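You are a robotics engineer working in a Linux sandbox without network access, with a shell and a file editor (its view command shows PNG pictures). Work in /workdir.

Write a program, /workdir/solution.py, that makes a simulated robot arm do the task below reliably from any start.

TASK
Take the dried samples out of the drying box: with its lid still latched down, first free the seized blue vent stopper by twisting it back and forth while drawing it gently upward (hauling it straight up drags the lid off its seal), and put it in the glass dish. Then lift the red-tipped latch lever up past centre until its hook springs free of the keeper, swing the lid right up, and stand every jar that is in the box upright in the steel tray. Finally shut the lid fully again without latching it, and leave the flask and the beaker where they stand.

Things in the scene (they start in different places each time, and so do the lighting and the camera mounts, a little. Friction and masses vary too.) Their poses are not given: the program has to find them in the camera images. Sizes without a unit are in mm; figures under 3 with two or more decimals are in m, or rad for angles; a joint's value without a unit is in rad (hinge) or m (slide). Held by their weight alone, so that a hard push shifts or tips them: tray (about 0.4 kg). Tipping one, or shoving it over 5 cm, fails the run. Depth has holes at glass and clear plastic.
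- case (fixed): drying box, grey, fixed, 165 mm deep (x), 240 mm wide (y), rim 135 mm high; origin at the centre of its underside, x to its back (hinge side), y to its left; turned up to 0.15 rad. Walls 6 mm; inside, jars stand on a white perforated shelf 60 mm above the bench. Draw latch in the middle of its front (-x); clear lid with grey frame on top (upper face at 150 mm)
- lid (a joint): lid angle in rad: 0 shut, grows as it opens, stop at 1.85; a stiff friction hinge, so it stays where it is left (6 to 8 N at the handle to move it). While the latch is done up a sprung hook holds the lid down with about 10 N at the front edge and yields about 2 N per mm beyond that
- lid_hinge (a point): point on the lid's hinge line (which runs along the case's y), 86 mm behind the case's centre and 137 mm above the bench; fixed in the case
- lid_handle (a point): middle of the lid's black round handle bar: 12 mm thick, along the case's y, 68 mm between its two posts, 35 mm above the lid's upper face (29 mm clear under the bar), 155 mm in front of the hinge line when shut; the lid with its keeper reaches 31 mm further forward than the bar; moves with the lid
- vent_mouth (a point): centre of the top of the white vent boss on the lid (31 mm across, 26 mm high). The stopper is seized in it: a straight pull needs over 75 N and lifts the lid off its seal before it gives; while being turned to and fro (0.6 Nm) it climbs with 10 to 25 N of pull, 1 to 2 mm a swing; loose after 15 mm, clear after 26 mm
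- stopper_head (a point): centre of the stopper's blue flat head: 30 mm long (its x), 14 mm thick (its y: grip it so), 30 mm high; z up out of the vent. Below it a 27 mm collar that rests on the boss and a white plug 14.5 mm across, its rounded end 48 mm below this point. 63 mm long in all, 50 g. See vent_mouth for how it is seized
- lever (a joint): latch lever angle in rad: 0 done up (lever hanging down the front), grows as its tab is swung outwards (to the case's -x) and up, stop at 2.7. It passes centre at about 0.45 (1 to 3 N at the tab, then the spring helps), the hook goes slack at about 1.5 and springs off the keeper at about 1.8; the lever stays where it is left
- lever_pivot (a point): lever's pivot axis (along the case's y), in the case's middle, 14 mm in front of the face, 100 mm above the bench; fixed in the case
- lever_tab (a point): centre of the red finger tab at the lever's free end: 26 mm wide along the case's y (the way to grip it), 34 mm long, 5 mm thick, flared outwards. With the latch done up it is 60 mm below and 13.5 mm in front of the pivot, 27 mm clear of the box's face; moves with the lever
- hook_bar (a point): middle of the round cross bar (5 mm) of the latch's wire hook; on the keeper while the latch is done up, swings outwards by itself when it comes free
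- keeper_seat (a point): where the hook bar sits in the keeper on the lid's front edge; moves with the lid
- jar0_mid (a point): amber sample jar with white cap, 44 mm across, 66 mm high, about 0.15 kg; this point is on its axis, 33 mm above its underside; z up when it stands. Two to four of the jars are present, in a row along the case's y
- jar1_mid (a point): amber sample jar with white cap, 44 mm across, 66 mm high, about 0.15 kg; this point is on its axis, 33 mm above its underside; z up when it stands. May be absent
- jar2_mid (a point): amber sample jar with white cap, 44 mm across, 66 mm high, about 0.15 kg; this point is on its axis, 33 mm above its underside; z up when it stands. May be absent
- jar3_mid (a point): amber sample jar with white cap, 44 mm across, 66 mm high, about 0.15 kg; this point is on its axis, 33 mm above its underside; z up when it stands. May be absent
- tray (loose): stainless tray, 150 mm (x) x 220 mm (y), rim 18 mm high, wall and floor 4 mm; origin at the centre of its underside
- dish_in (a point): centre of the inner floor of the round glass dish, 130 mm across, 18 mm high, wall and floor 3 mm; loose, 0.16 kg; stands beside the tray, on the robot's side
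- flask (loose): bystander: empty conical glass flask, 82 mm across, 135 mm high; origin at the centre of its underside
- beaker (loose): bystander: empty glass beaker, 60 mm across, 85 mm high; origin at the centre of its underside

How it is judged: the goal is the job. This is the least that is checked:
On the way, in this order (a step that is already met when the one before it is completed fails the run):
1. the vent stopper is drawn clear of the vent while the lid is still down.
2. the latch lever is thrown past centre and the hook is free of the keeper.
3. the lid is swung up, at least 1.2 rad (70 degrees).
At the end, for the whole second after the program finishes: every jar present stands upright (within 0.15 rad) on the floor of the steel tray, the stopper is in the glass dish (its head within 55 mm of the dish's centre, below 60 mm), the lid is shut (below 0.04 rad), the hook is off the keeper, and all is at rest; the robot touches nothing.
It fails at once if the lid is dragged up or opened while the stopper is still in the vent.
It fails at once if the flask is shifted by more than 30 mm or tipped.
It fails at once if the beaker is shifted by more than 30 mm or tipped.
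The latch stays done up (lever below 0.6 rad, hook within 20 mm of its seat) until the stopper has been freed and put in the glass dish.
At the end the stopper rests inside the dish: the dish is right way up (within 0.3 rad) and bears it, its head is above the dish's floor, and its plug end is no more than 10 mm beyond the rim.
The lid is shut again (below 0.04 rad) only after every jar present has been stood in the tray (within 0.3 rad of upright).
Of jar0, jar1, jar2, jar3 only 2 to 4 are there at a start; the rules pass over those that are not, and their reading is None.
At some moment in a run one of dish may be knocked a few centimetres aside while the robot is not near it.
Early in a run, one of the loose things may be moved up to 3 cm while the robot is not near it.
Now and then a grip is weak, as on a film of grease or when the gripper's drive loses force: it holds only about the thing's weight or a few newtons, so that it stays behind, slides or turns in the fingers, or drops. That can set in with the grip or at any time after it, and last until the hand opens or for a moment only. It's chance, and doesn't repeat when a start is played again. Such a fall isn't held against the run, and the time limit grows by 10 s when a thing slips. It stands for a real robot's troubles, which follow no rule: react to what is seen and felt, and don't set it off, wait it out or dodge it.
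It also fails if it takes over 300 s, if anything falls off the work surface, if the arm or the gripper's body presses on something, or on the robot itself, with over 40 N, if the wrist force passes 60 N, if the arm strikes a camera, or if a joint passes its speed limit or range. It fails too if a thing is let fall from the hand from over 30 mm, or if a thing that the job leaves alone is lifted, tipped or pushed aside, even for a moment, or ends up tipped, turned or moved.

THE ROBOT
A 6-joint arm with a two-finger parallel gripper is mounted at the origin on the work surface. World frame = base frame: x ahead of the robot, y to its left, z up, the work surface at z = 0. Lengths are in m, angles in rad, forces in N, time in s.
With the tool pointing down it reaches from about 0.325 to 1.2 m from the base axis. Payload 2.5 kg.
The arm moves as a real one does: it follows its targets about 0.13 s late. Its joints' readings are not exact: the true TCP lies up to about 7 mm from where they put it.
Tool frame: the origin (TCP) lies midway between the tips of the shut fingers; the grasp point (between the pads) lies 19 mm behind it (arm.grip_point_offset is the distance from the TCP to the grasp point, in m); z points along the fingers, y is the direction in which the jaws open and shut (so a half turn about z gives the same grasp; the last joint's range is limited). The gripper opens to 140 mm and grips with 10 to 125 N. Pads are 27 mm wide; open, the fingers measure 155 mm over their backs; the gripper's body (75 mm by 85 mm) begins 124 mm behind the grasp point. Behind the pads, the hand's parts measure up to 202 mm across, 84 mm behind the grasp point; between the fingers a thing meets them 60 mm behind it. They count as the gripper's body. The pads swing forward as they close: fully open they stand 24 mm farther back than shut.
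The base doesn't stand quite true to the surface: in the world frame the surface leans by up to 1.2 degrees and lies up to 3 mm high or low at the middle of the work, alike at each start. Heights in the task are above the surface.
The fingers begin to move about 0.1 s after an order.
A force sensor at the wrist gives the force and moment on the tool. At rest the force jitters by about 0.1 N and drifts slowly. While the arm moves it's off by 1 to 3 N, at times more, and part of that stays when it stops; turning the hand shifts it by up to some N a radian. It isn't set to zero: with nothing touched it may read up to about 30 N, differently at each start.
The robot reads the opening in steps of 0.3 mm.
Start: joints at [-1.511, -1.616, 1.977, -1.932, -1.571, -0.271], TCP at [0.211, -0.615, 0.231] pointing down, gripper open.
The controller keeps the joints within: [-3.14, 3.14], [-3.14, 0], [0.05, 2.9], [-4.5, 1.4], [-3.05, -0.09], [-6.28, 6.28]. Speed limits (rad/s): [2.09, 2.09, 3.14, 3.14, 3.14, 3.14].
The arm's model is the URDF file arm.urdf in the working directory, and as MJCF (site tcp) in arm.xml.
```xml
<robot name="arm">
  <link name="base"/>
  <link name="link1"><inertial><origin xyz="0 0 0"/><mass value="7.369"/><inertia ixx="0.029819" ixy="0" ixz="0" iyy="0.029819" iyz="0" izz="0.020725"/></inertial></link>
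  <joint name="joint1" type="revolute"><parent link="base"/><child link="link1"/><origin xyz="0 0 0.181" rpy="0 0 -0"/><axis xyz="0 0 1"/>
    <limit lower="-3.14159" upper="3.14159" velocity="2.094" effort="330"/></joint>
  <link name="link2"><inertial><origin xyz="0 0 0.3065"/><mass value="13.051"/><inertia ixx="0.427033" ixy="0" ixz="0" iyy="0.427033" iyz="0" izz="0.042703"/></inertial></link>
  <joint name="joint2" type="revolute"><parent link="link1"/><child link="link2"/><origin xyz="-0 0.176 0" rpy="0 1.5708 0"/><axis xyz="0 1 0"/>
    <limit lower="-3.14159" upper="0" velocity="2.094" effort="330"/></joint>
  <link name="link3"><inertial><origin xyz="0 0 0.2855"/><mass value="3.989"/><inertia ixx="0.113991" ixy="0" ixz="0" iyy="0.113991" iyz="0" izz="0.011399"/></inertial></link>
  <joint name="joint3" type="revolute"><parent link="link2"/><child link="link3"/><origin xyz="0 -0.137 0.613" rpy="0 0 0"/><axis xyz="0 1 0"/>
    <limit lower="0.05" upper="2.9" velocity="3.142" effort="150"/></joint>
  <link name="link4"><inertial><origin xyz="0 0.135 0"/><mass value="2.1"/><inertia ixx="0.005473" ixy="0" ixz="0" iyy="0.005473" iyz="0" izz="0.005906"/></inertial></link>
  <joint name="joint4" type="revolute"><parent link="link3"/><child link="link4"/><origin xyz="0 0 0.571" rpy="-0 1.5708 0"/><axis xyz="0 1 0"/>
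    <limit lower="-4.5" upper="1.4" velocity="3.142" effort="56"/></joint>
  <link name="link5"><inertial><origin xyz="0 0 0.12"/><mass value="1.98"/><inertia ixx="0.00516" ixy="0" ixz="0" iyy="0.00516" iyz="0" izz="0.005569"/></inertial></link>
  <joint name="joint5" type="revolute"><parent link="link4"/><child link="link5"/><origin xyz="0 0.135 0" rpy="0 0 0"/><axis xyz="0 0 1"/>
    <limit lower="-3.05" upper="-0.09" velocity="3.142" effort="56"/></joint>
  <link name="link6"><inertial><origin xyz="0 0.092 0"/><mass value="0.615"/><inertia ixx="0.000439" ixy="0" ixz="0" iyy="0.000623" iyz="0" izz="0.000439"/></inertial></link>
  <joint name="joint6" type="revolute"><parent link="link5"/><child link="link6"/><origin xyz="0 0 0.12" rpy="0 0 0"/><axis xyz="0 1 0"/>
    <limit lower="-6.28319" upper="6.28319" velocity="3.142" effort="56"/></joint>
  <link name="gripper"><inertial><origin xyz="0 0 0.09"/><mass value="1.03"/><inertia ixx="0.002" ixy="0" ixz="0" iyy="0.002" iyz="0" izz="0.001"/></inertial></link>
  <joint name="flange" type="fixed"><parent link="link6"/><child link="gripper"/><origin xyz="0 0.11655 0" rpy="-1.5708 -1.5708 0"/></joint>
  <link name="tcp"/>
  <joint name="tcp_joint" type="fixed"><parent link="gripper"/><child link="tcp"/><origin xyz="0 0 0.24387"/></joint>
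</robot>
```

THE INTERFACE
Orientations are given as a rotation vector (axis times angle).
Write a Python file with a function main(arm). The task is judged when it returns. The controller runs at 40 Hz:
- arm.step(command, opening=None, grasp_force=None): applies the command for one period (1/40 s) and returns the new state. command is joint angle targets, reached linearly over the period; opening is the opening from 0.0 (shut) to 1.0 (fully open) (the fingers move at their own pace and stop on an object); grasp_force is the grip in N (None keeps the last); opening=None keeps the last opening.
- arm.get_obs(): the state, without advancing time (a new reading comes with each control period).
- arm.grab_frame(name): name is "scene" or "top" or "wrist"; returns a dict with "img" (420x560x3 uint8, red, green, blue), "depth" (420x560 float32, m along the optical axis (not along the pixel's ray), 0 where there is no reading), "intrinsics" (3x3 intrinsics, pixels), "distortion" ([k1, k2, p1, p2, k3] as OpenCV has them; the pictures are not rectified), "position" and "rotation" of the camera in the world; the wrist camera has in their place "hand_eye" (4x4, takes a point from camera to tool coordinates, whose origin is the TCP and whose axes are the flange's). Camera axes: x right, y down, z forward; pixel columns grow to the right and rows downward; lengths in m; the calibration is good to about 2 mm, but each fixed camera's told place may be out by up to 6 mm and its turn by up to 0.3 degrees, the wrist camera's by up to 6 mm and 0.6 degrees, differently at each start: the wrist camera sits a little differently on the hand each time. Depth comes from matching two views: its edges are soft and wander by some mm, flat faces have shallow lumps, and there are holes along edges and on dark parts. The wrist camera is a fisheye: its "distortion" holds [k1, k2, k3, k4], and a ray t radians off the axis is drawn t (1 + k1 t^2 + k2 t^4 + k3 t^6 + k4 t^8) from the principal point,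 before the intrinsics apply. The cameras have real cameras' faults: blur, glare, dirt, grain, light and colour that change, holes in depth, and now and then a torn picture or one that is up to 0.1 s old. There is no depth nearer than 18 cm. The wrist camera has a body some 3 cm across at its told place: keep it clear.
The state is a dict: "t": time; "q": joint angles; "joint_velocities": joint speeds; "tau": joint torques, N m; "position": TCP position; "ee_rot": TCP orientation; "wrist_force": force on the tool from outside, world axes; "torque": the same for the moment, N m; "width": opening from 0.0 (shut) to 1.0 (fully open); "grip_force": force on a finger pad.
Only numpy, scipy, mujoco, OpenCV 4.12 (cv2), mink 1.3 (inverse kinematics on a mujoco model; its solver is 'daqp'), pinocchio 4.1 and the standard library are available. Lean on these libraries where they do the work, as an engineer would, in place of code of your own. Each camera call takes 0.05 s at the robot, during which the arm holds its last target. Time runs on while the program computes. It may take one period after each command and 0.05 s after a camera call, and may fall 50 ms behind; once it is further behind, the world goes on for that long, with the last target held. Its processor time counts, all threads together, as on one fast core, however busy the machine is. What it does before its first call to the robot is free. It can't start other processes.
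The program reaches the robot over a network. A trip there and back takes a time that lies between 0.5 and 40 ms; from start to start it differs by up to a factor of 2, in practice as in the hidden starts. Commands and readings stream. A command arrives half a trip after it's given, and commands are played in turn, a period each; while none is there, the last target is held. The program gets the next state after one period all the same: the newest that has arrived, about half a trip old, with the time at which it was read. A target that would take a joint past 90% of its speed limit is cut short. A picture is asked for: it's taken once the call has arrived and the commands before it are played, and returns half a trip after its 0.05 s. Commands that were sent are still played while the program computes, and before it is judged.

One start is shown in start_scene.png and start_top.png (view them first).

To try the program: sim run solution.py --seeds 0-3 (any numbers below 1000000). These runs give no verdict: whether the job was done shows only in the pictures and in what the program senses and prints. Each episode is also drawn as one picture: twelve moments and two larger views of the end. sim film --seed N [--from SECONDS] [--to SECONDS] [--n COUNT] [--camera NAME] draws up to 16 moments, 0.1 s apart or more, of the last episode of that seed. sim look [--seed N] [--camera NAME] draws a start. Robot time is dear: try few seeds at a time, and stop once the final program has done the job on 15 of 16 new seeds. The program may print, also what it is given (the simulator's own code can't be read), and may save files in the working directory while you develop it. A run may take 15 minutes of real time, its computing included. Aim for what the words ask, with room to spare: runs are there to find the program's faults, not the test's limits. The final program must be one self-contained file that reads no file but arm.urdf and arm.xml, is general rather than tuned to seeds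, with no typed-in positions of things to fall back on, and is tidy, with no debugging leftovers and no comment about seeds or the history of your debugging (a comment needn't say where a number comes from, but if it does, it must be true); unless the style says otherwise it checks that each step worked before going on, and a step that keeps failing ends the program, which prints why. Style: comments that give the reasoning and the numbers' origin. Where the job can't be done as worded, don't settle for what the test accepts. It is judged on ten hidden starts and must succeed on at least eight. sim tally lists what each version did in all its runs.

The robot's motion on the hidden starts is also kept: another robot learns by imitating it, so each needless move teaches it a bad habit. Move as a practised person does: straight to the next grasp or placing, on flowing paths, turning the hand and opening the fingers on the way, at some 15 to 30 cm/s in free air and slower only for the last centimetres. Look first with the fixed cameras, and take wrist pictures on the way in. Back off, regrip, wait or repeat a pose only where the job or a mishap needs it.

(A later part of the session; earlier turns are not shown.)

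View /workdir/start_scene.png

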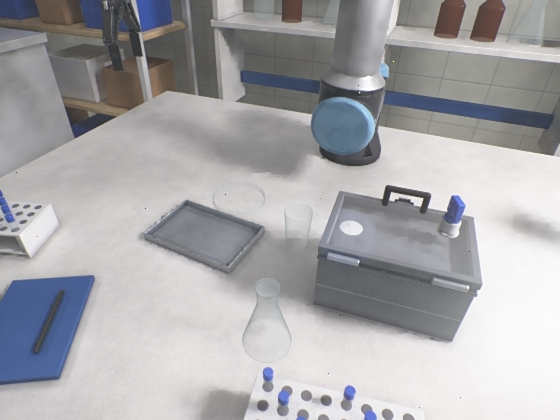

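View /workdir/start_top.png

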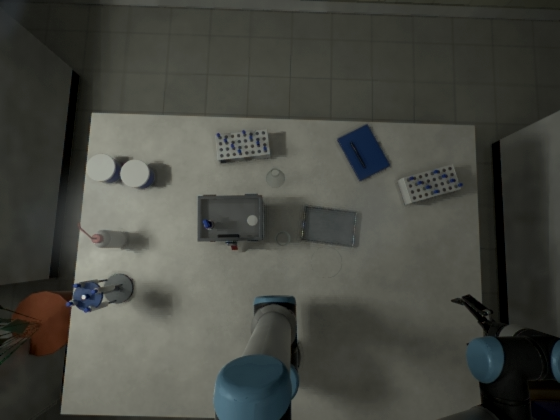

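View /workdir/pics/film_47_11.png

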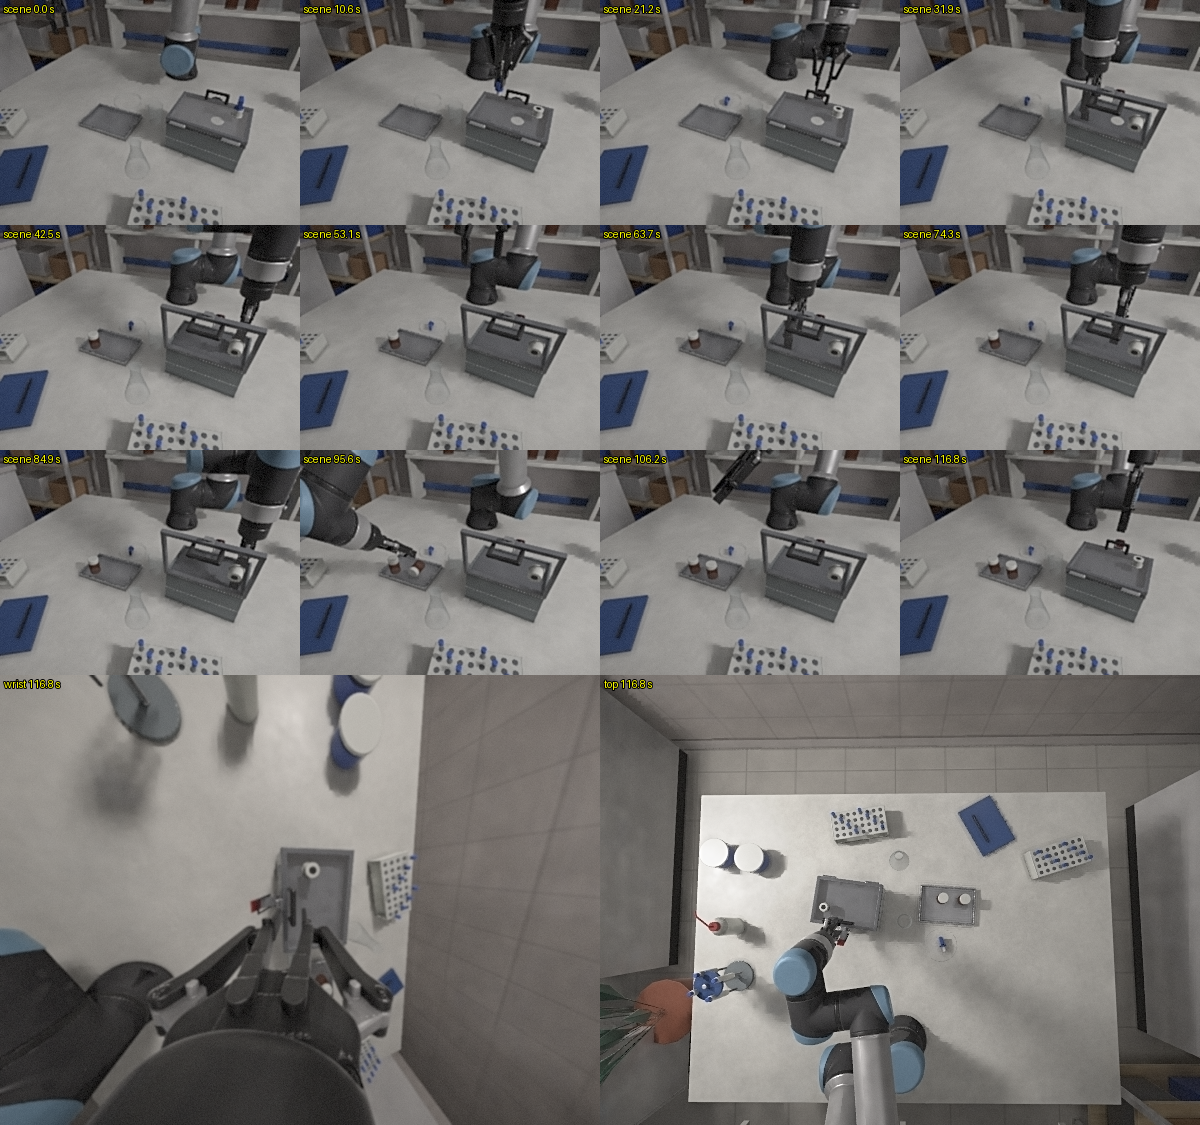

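```bash
cd /workdir && md5sum solution.py && sim run solution.py --seeds 100-103
```

```text
04ba04e833a569adec2b87439ed247c4  solution.py
seed 100: ran (57.82 s, 0.34 s of it while the program computed)
  peaks (forces smoothed over 0.04 s; joint_speed as a share of its limit): {'wrist_N': 23.64, 'joint_speed': 0.58}
  printed:
    56.5 s: done: 2 jars in the tray, stopper in the dish, lid shut
seed 101: ran (54.37 s, 0.42 s of it while the program computed)
  peaks (forces smoothed over 0.04 s; joint_speed as a share of its limit): {'wrist_N': 23.43, 'joint_speed': 0.61}
  printed:
    53.0 s: done: 2 jars in the tray, stopper in the dish, lid shut
seed 102: ran (67.16 s, 0.35 s of it while the program computed)
  peaks (forces smoothed over 0.04 s; joint_speed as a share of its limit): {'wrist_N': 23.95, 'joint_speed': 0.58}
  printed:
    65.8 s: done: 4 jars in the tray, stopper in the dish, lid shut
seed 103: ran (62.83 s, 0.29 s of it while the program computed)
  peaks (forces smoothed over 0.04 s; joint_speed as a share of its limit): {'wrist_N': 23.27, 'joint_speed': 0.61}
  printed:
    6.1 s: trying to put the stopper in the dish: the grip went slack
    61.5 s: done: 3 jars in the tray, stopper in the dish, lid shut
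seed 100 drawn, picture: /workdir/pics/film_51_100.png
seed 101 drawn, picture: /workdir/pics/film_51_101.png
seed 102 drawn, picture: /workdir/pics/film_51_102.png
seed 103 drawn, picture: /workdir/pics/film_51_103.png
4 run
```

View /workdir/pics/film_51_100.png

```bash
cd /workdir && cat > dev/ends.py <<'E'
import sys,glob,cv2,numpy as np,os
out=[]
for s in sys.argv[1:]:
    f=max(glob.glob(f'pics/film_*_{s}.png'),key=os.path.getmtime); im=cv2.imread(f)
    a=cv2.resize(im[450:675,900:1200],None,fx=1.8,fy=1.8,interpolation=cv2.INTER_CUBIC)
    b=cv2.resize(im[835:997,770:1040],None,fx=2.5,fy=2.5,interpolation=cv2.INTER_CUBIC)
    c=cv2.resize(im[810:972,200:400],None,fx=2.5,fy=2.5,interpolation=cv2.INTER_CUBIC)
    r=np.hstack([a,b,c]); cv2.putText(r,s,(560,30),0,1,(0,0,255),2); out.append(r)
cv2.imwrite('e.png',np.vstack(out))
E
python dev/ends.py 100 101 102 103
```

View /workdir/e.png

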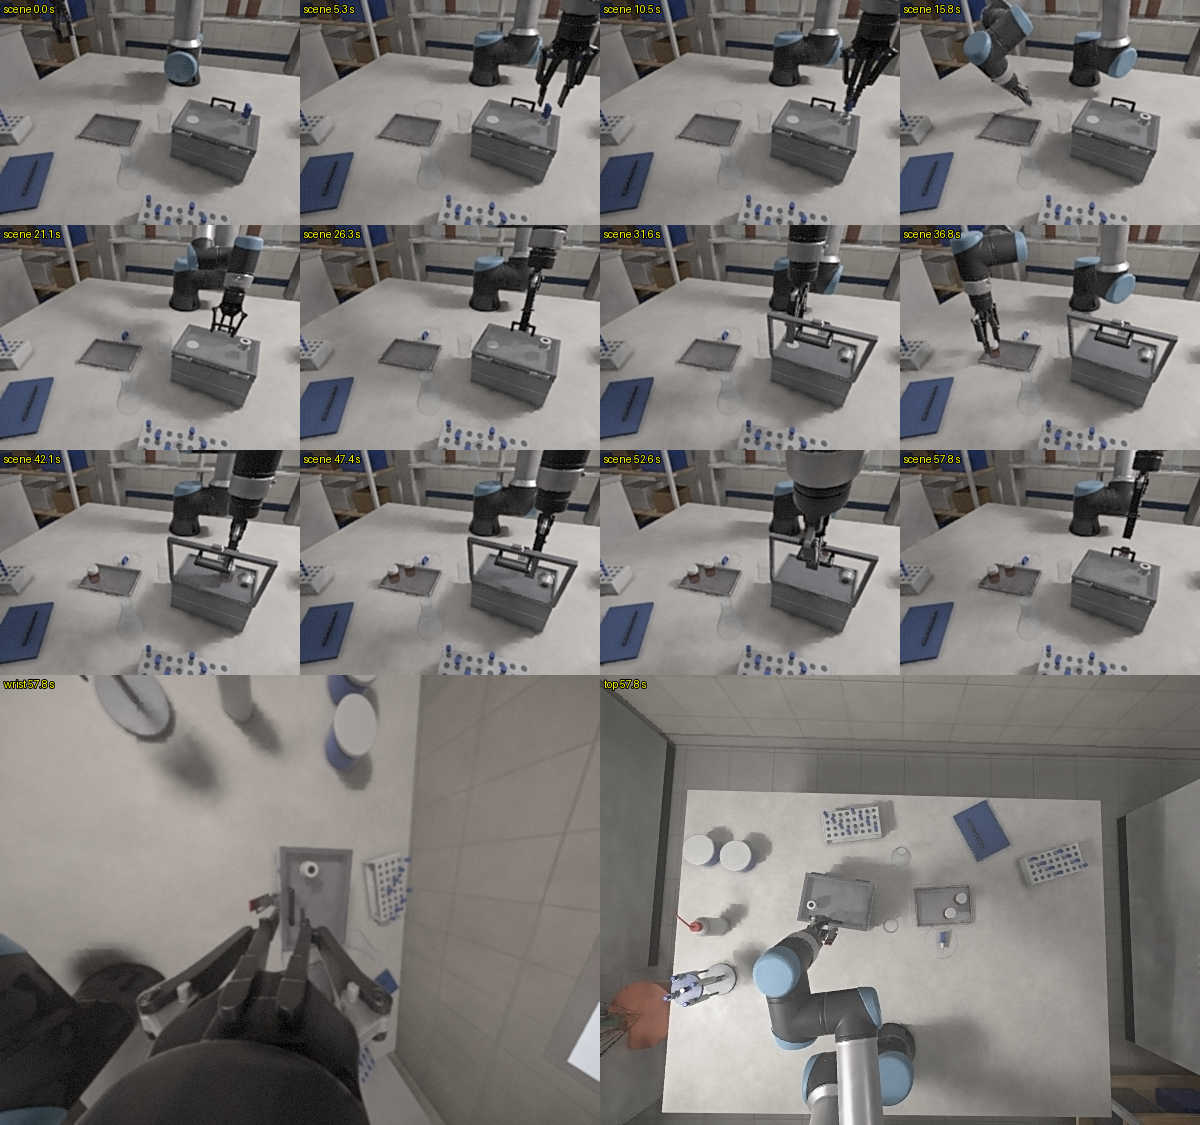

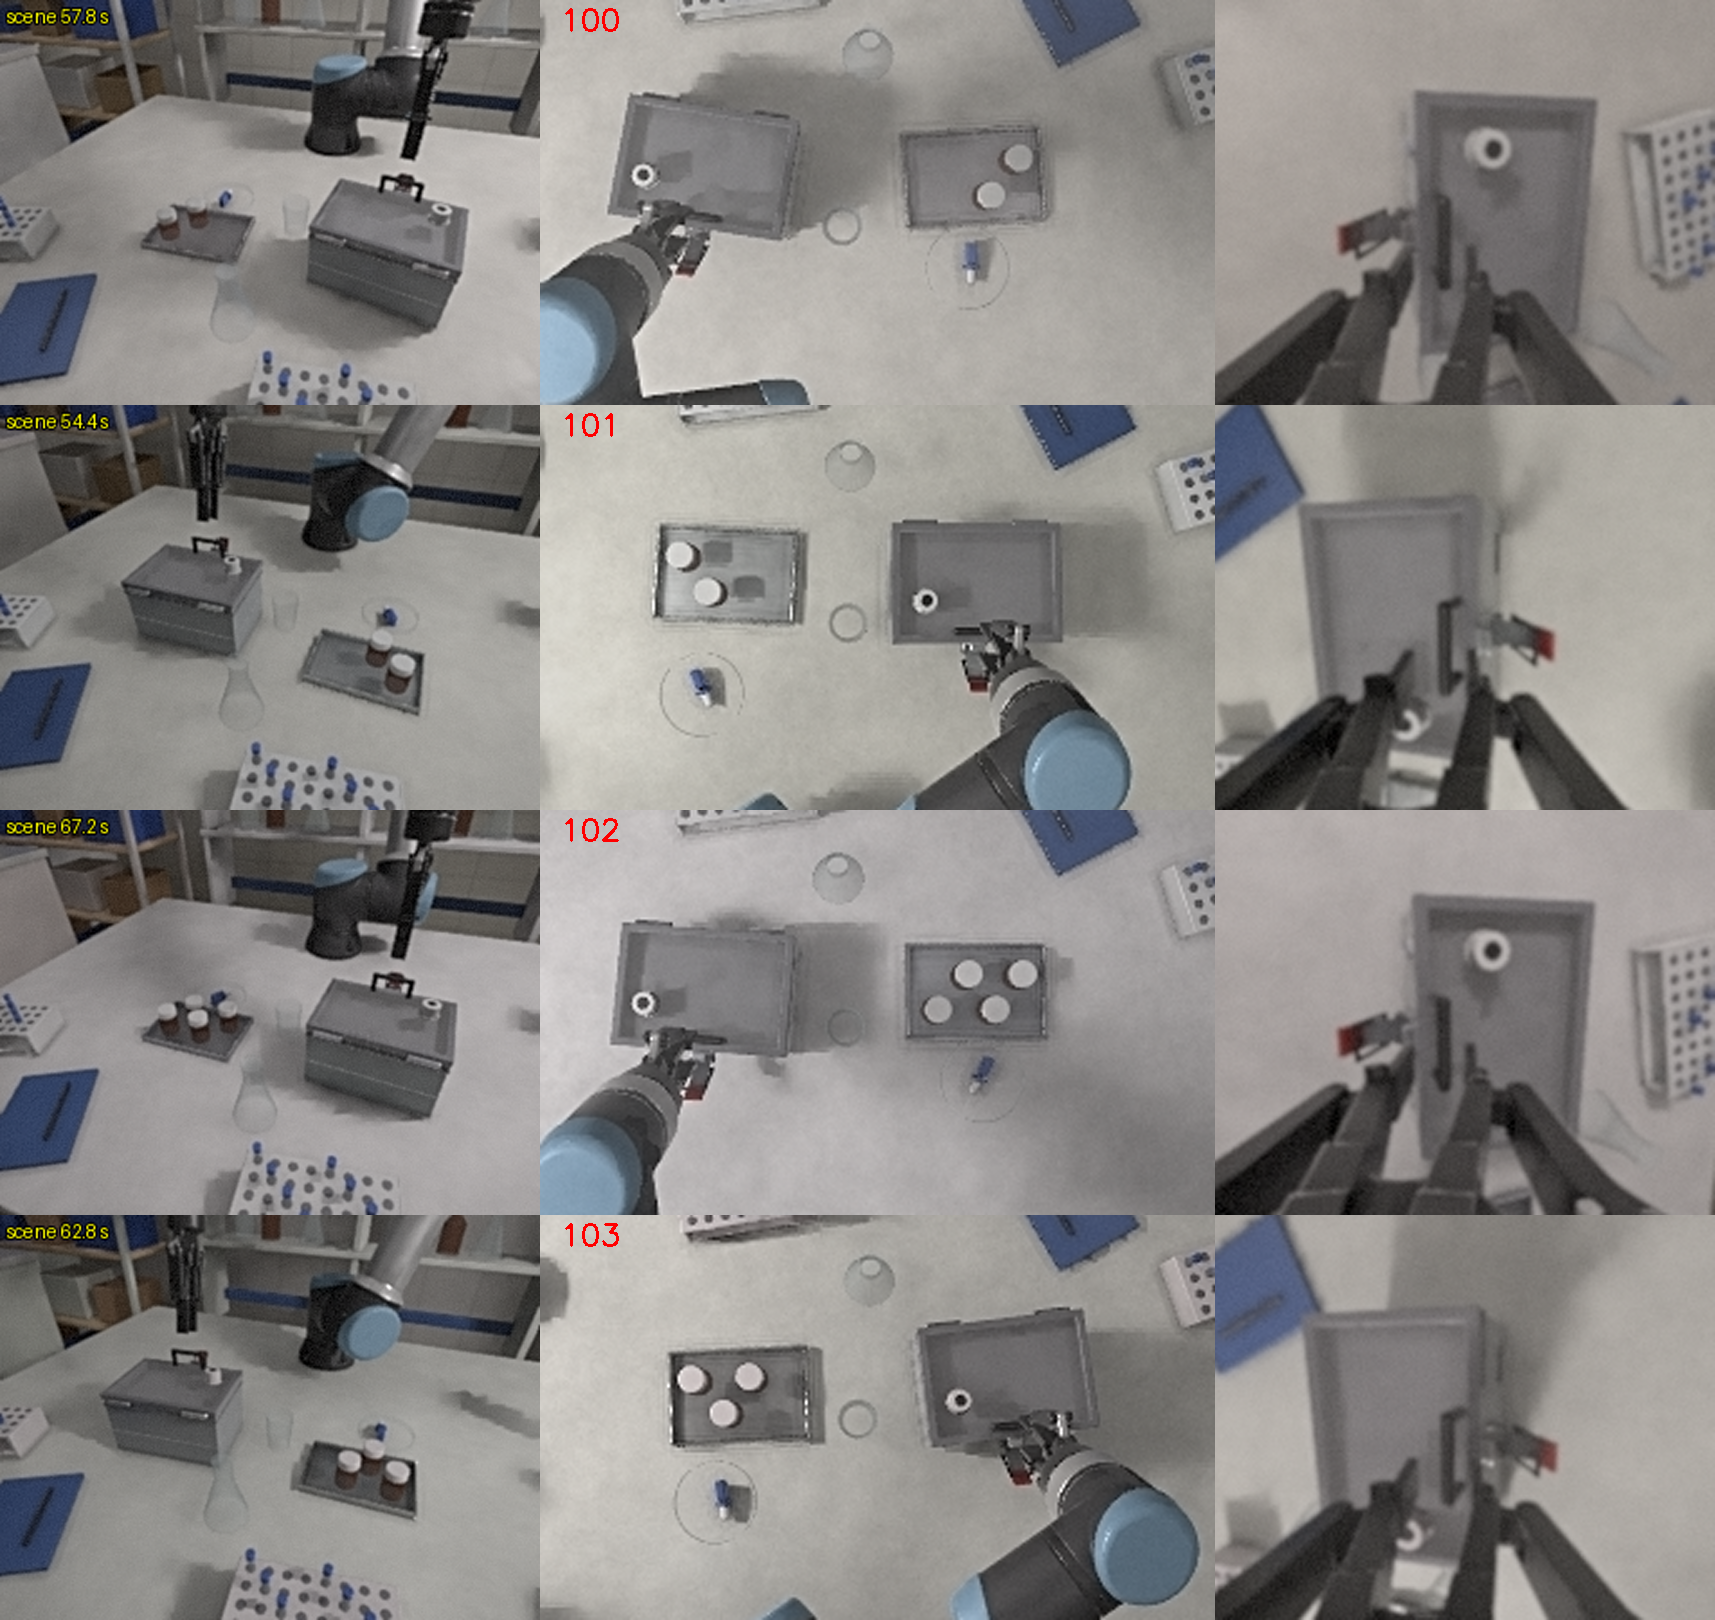

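```bash
cd /workdir && sim run solution.py --seeds 104-107 | grep -v drawn; python dev/ends.py 104 105 106 107
```

View /workdir/e.png

```text
seed 104: ran (66.89 s, 0.32 s of it while the program computed)
  peaks (forces smoothed over 0.04 s; joint_speed as a share of its limit): {'wrist_N': 22.82, 'joint_speed': 0.58}
  printed:
    65.5 s: done: 4 jars in the tray, stopper in the dish, lid shut
seed 105: ran (63.31 s, 0.33 s of it while the program computed)
  peaks (forces smoothed over 0.04 s; joint_speed as a share of its limit): {'wrist_N': 23.69, 'joint_speed': 0.57}
  printed:
    62.0 s: done: 3 jars in the tray, stopper in the dish, lid shut
seed 106: ran (63.8 s, 0.31 s of it while the program computed)
  peaks (forces smoothed over 0.04 s; joint_speed as a share of its limit): {'wrist_N': 23.07, 'joint_speed': 0.6}
  printed:
    6.2 s: trying to put the stopper in the dish: the grip went slack
    62.4 s: done: 3 jars in the tray, stopper in the dish, lid shut
seed 107: ran (57.18 s, 0.31 s of it while the program computed)
  peaks (forces smoothed over 0.04 s; joint_speed as a share of its limit): {'wrist_N': 22.81, 'joint_speed': 0.57}
  printed:
    55.8 s: done: 2 jars in the tray, stopper in the dish, lid shut
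4 run
```

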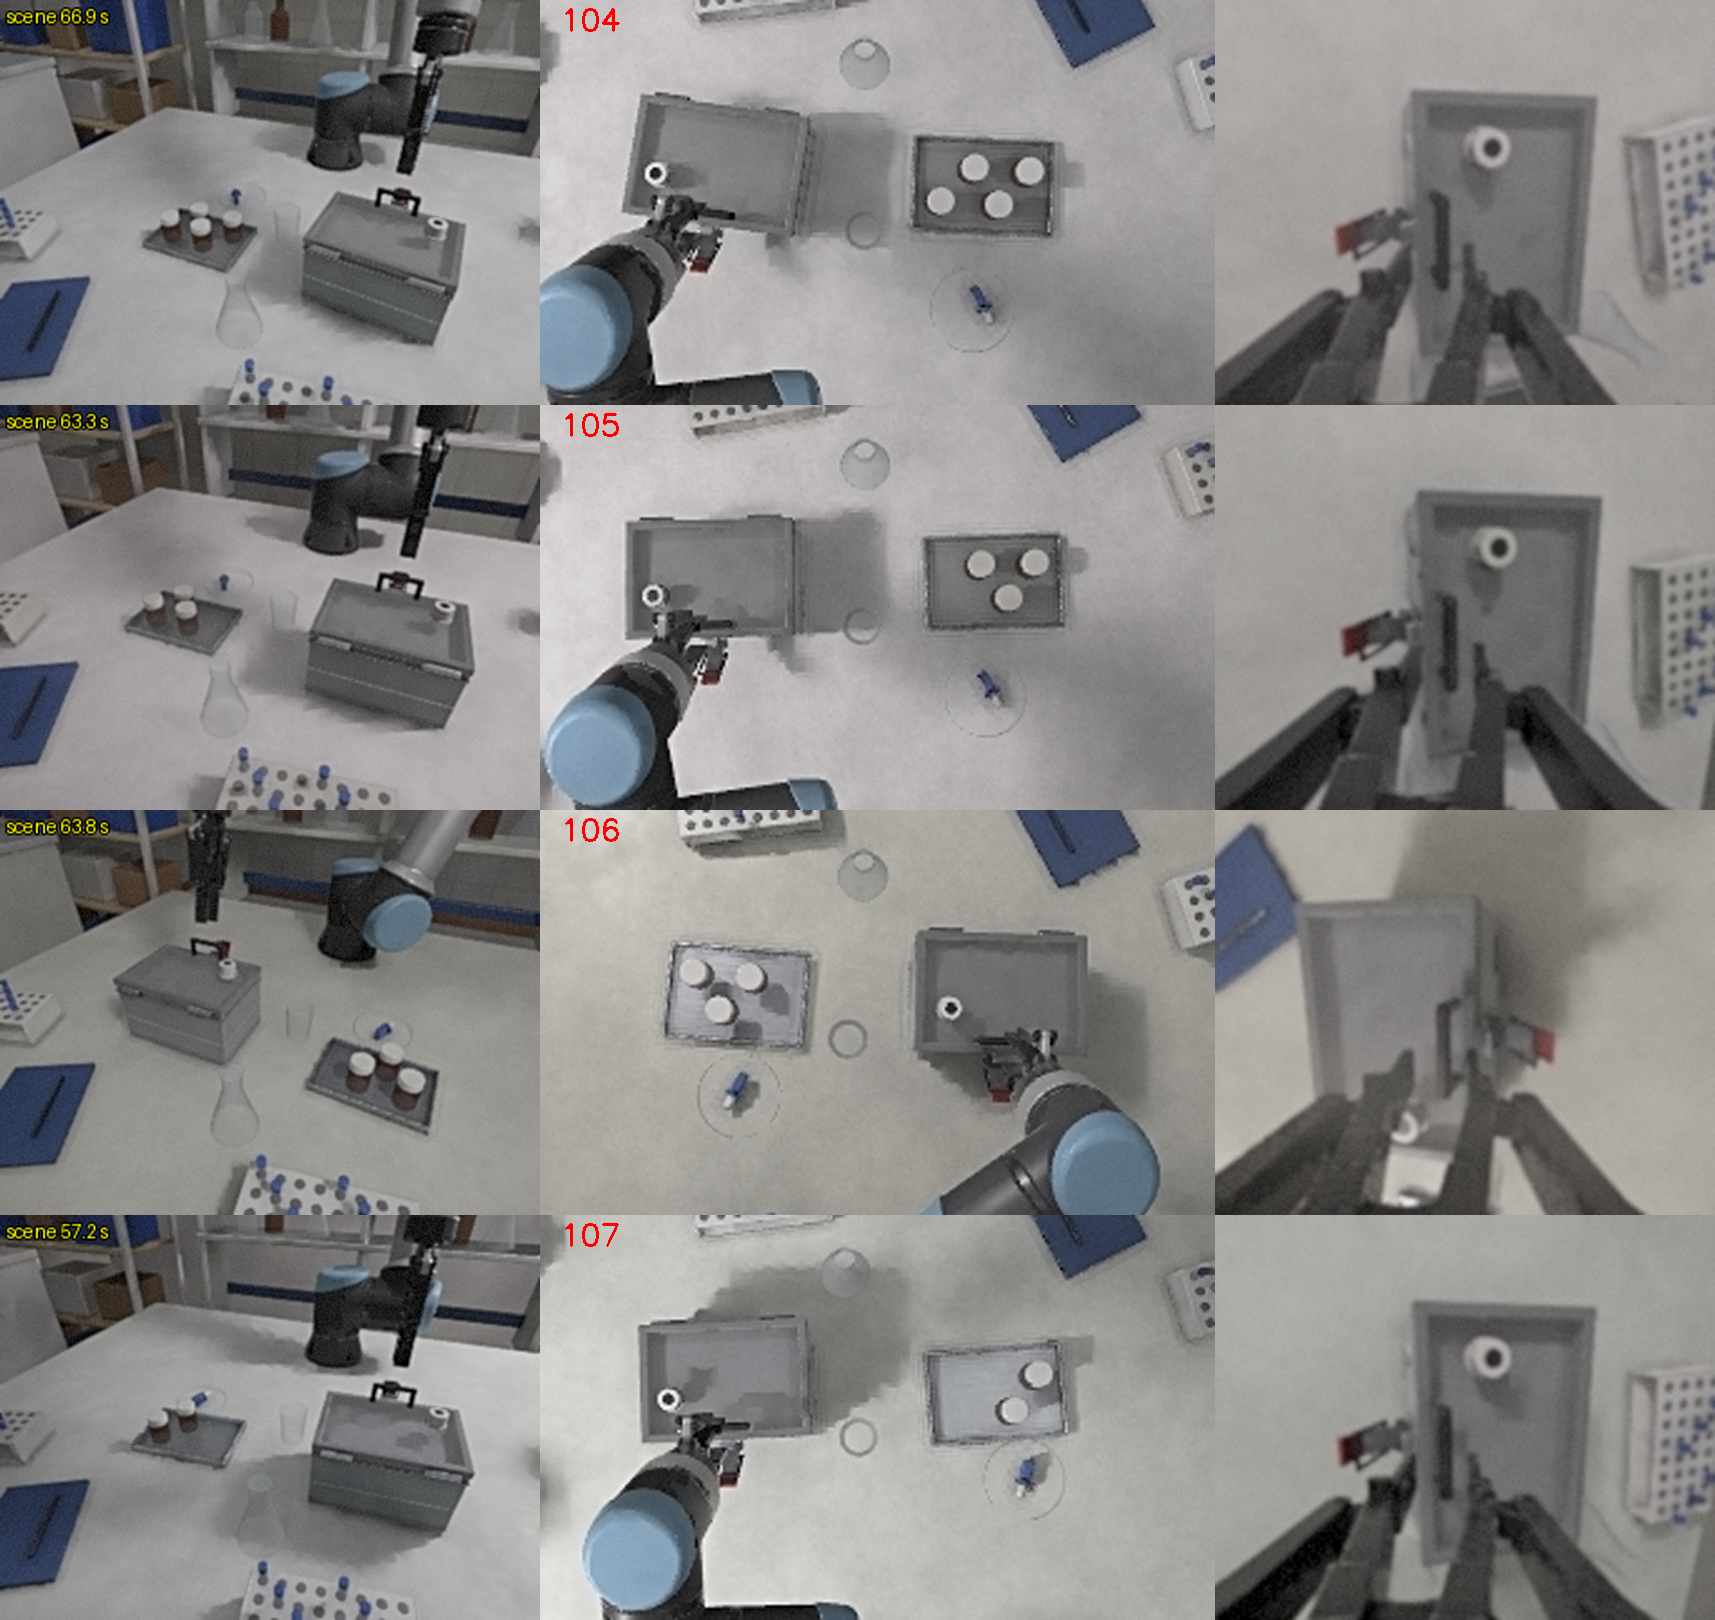

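```bash
cd /workdir && python - <<'E'
t=open('solution.py').read()+'''
_st=Hand.step
def st(self,*a,**k):
    _st(self,*a,**k)
    if self.obs['t']>3.8 and self.gap<0.03 and self.obs['t']<5.6: print("%.3f %.1f %.1f"%(self.obs['t'],self.gap*1e3,self.obs['grip_force']),k.get('grip'),a[2:] ,end=' | ')
    if self.obs['t']>6.6: raise Failure('cut')
Hand.step=st
'''
open('dev/cut.py','w').write(t)
E
sim run dev/cut.py --seeds 103; sim run dev/cut.py --seeds 106
```

```text
seed 103: ran (7.92 s, 0.26 s of it while the program computed)
  peaks (forces smoothed over 0.04 s; joint_speed as a share of its limit): {'wrist_N': 12.82, 'joint_speed': 0.55}
  printed:
    4.425 27.8 0.0 None (10,) | 4.450 21.4 0.0 None (10,) | 4.475 15.3 0.0 None (10,) | 4.500 13.3 12.9 None (10,) | 4.525 11.4 62.5 60 () | 4.550 11.4 62.8 60 () | 4.575 11.4 62.8 60 () | 4.600 11.4 62.8 60 () | 4.625 11.4 62.8 None () | 4.650 11.4 62.8 None () | 4.675 11.4 62.7 None () | 4.700 11.4 62.4 None () | 4.725 11.4 62.1 None () | 4.750 11.4 61.9 None () | 4.775 11.4 61.6 None () | 4.800 11.4 61.3 None () | 4.825 11.4 61.5 None () | 4.850 11.4 61.6 None () | 4.875 11.4 61.5 None () | 4.900 11.4 61.8 None () | 4.925 11.4 61.6 None () | 4.950 11.4 61.4 None () | 4.975 11.4 61.5 None () | 5.000 11.4 61.4 None () | 5.025 11.4 61.3 None () | 5.050 11.4 61.3 None () | 5.075 11.4 61.1 None () | 5.100 11.4 61.0 None () | 5.125 11.4 61.5 None () | 5.150 11.4 62.3 None () | 5.175 11.4 62.3 None () | 5.200 11.4 62.3 None () | 5.225 11.4 62.3 None () | 5.250 11.4 62.3 None () | 5.275 11.4 62.2 None () | 5.300 11.4 62.1 None () | 5.325 11.4 62.0 None () | 5.350 11.4 62.0 None () | 5.375 11.4 62.1 None () | 5.400 11.4 61.4 None () | 5.425 11.4 61.1 None () | 5.450 11.4 60.9 None () | 5.475 11.4 62.6 None () | 5.500 11.4 62.3 None () | 5.525 11.4 62.2 None () | 5.550 11.4 62.0 None () | 5.575 11.4 61.8 None () | Stopped: cut
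seed 103 drawn, picture: /workdir/pics/film_56_103.png
1 run
seed 106: ran (7.93 s, 0.32 s of it while the program computed)
  peaks (forces smoothed over 0.04 s; joint_speed as a share of its limit): {'wrist_N': 29.2, 'joint_speed': 0.55}
  printed:
    4.600 29.7 0.0 None (10,) | 4.625 23.6 0.0 None (10,) | 4.650 17.2 0.0 None (10,) | 4.675 13.6 12.1 None (10,) | 4.700 11.4 63.2 60 () | 4.725 11.4 63.2 60 () | 4.750 11.4 63.1 60 () | 4.775 11.4 63.1 60 () | 4.800 11.4 63.1 None () | 4.825 11.4 63.1 None () | 4.850 11.4 63.0 None () | 4.875 11.4 62.9 None () | 4.900 11.4 62.7 None () | 4.925 11.4 62.4 None () | 4.950 11.4 62.1 None () | 4.975 11.4 61.7 None () | 5.000 11.4 61.4 None () | 5.025 11.4 62.9 None () | 5.050 11.4 62.8 None () | 5.075 11.4 62.6 None () | 5.100 11.4 62.3 None () | 5.125 11.4 62.0 None () | 5.150 11.4 62.3 None () | 5.175 11.4 62.6 None () | 5.200 11.4 62.7 None () | 5.225 11.4 62.7 None () | 5.250 11.4 62.7 None () | 5.275 11.4 62.7 None () | 5.300 11.4 62.7 None () | 5.325 11.4 62.7 None () | 5.350 11.4 62.6 None () | 5.375 11.4 62.7 None () | 5.400 11.4 62.7 None () | 5.425 11.4 62.6 None () | 5.450 11.4 62.2 None () | 5.475 11.4 62.6 None () | 5.500 11.4 62.7 None () | 5.525 11.4 62.7 None () | 5.550 11.4 62.7 None () | 5.575 11.4 62.7 None () | Stopped: cut
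seed 106 drawn, picture: /workdir/pics/film_57_106.png
1 run
```

```bash
cd /workdir && sim run solution.py --seeds 108-111 | grep -v drawn; python dev/ends.py 108 109 110 111
```

View /workdir/e.png

```text
seed 108: ran (63.16 s, 0.34 s of it while the program computed)
  peaks (forces smoothed over 0.04 s; joint_speed as a share of its limit): {'wrist_N': 24.56, 'joint_speed': 0.58}
  printed:
    61.8 s: done: 3 jars in the tray, stopper in the dish, lid shut
seed 109: ran (55.28 s, 0.3 s of it while the program computed)
  peaks (forces smoothed over 0.04 s; joint_speed as a share of its limit): {'wrist_N': 20.78, 'joint_speed': 0.6}
  printed:
    53.9 s: done: 2 jars in the tray, stopper in the dish, lid shut
seed 110: ran (54.0 s, 0.33 s of it while the program computed)
  peaks (forces smoothed over 0.04 s; joint_speed as a share of its limit): {'wrist_N': 22.49, 'joint_speed': 0.61}
  printed:
    52.6 s: done: 2 jars in the tray, stopper in the dish, lid shut
seed 111: ran (56.88 s, 0.33 s of it while the program computed)
  peaks (forces smoothed over 0.04 s; joint_speed as a share of its limit): {'wrist_N': 22.65, 'joint_speed': 0.57}
  printed:
    55.5 s: done: 2 jars in the tray, stopper in the dish, lid shut
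4 run
```

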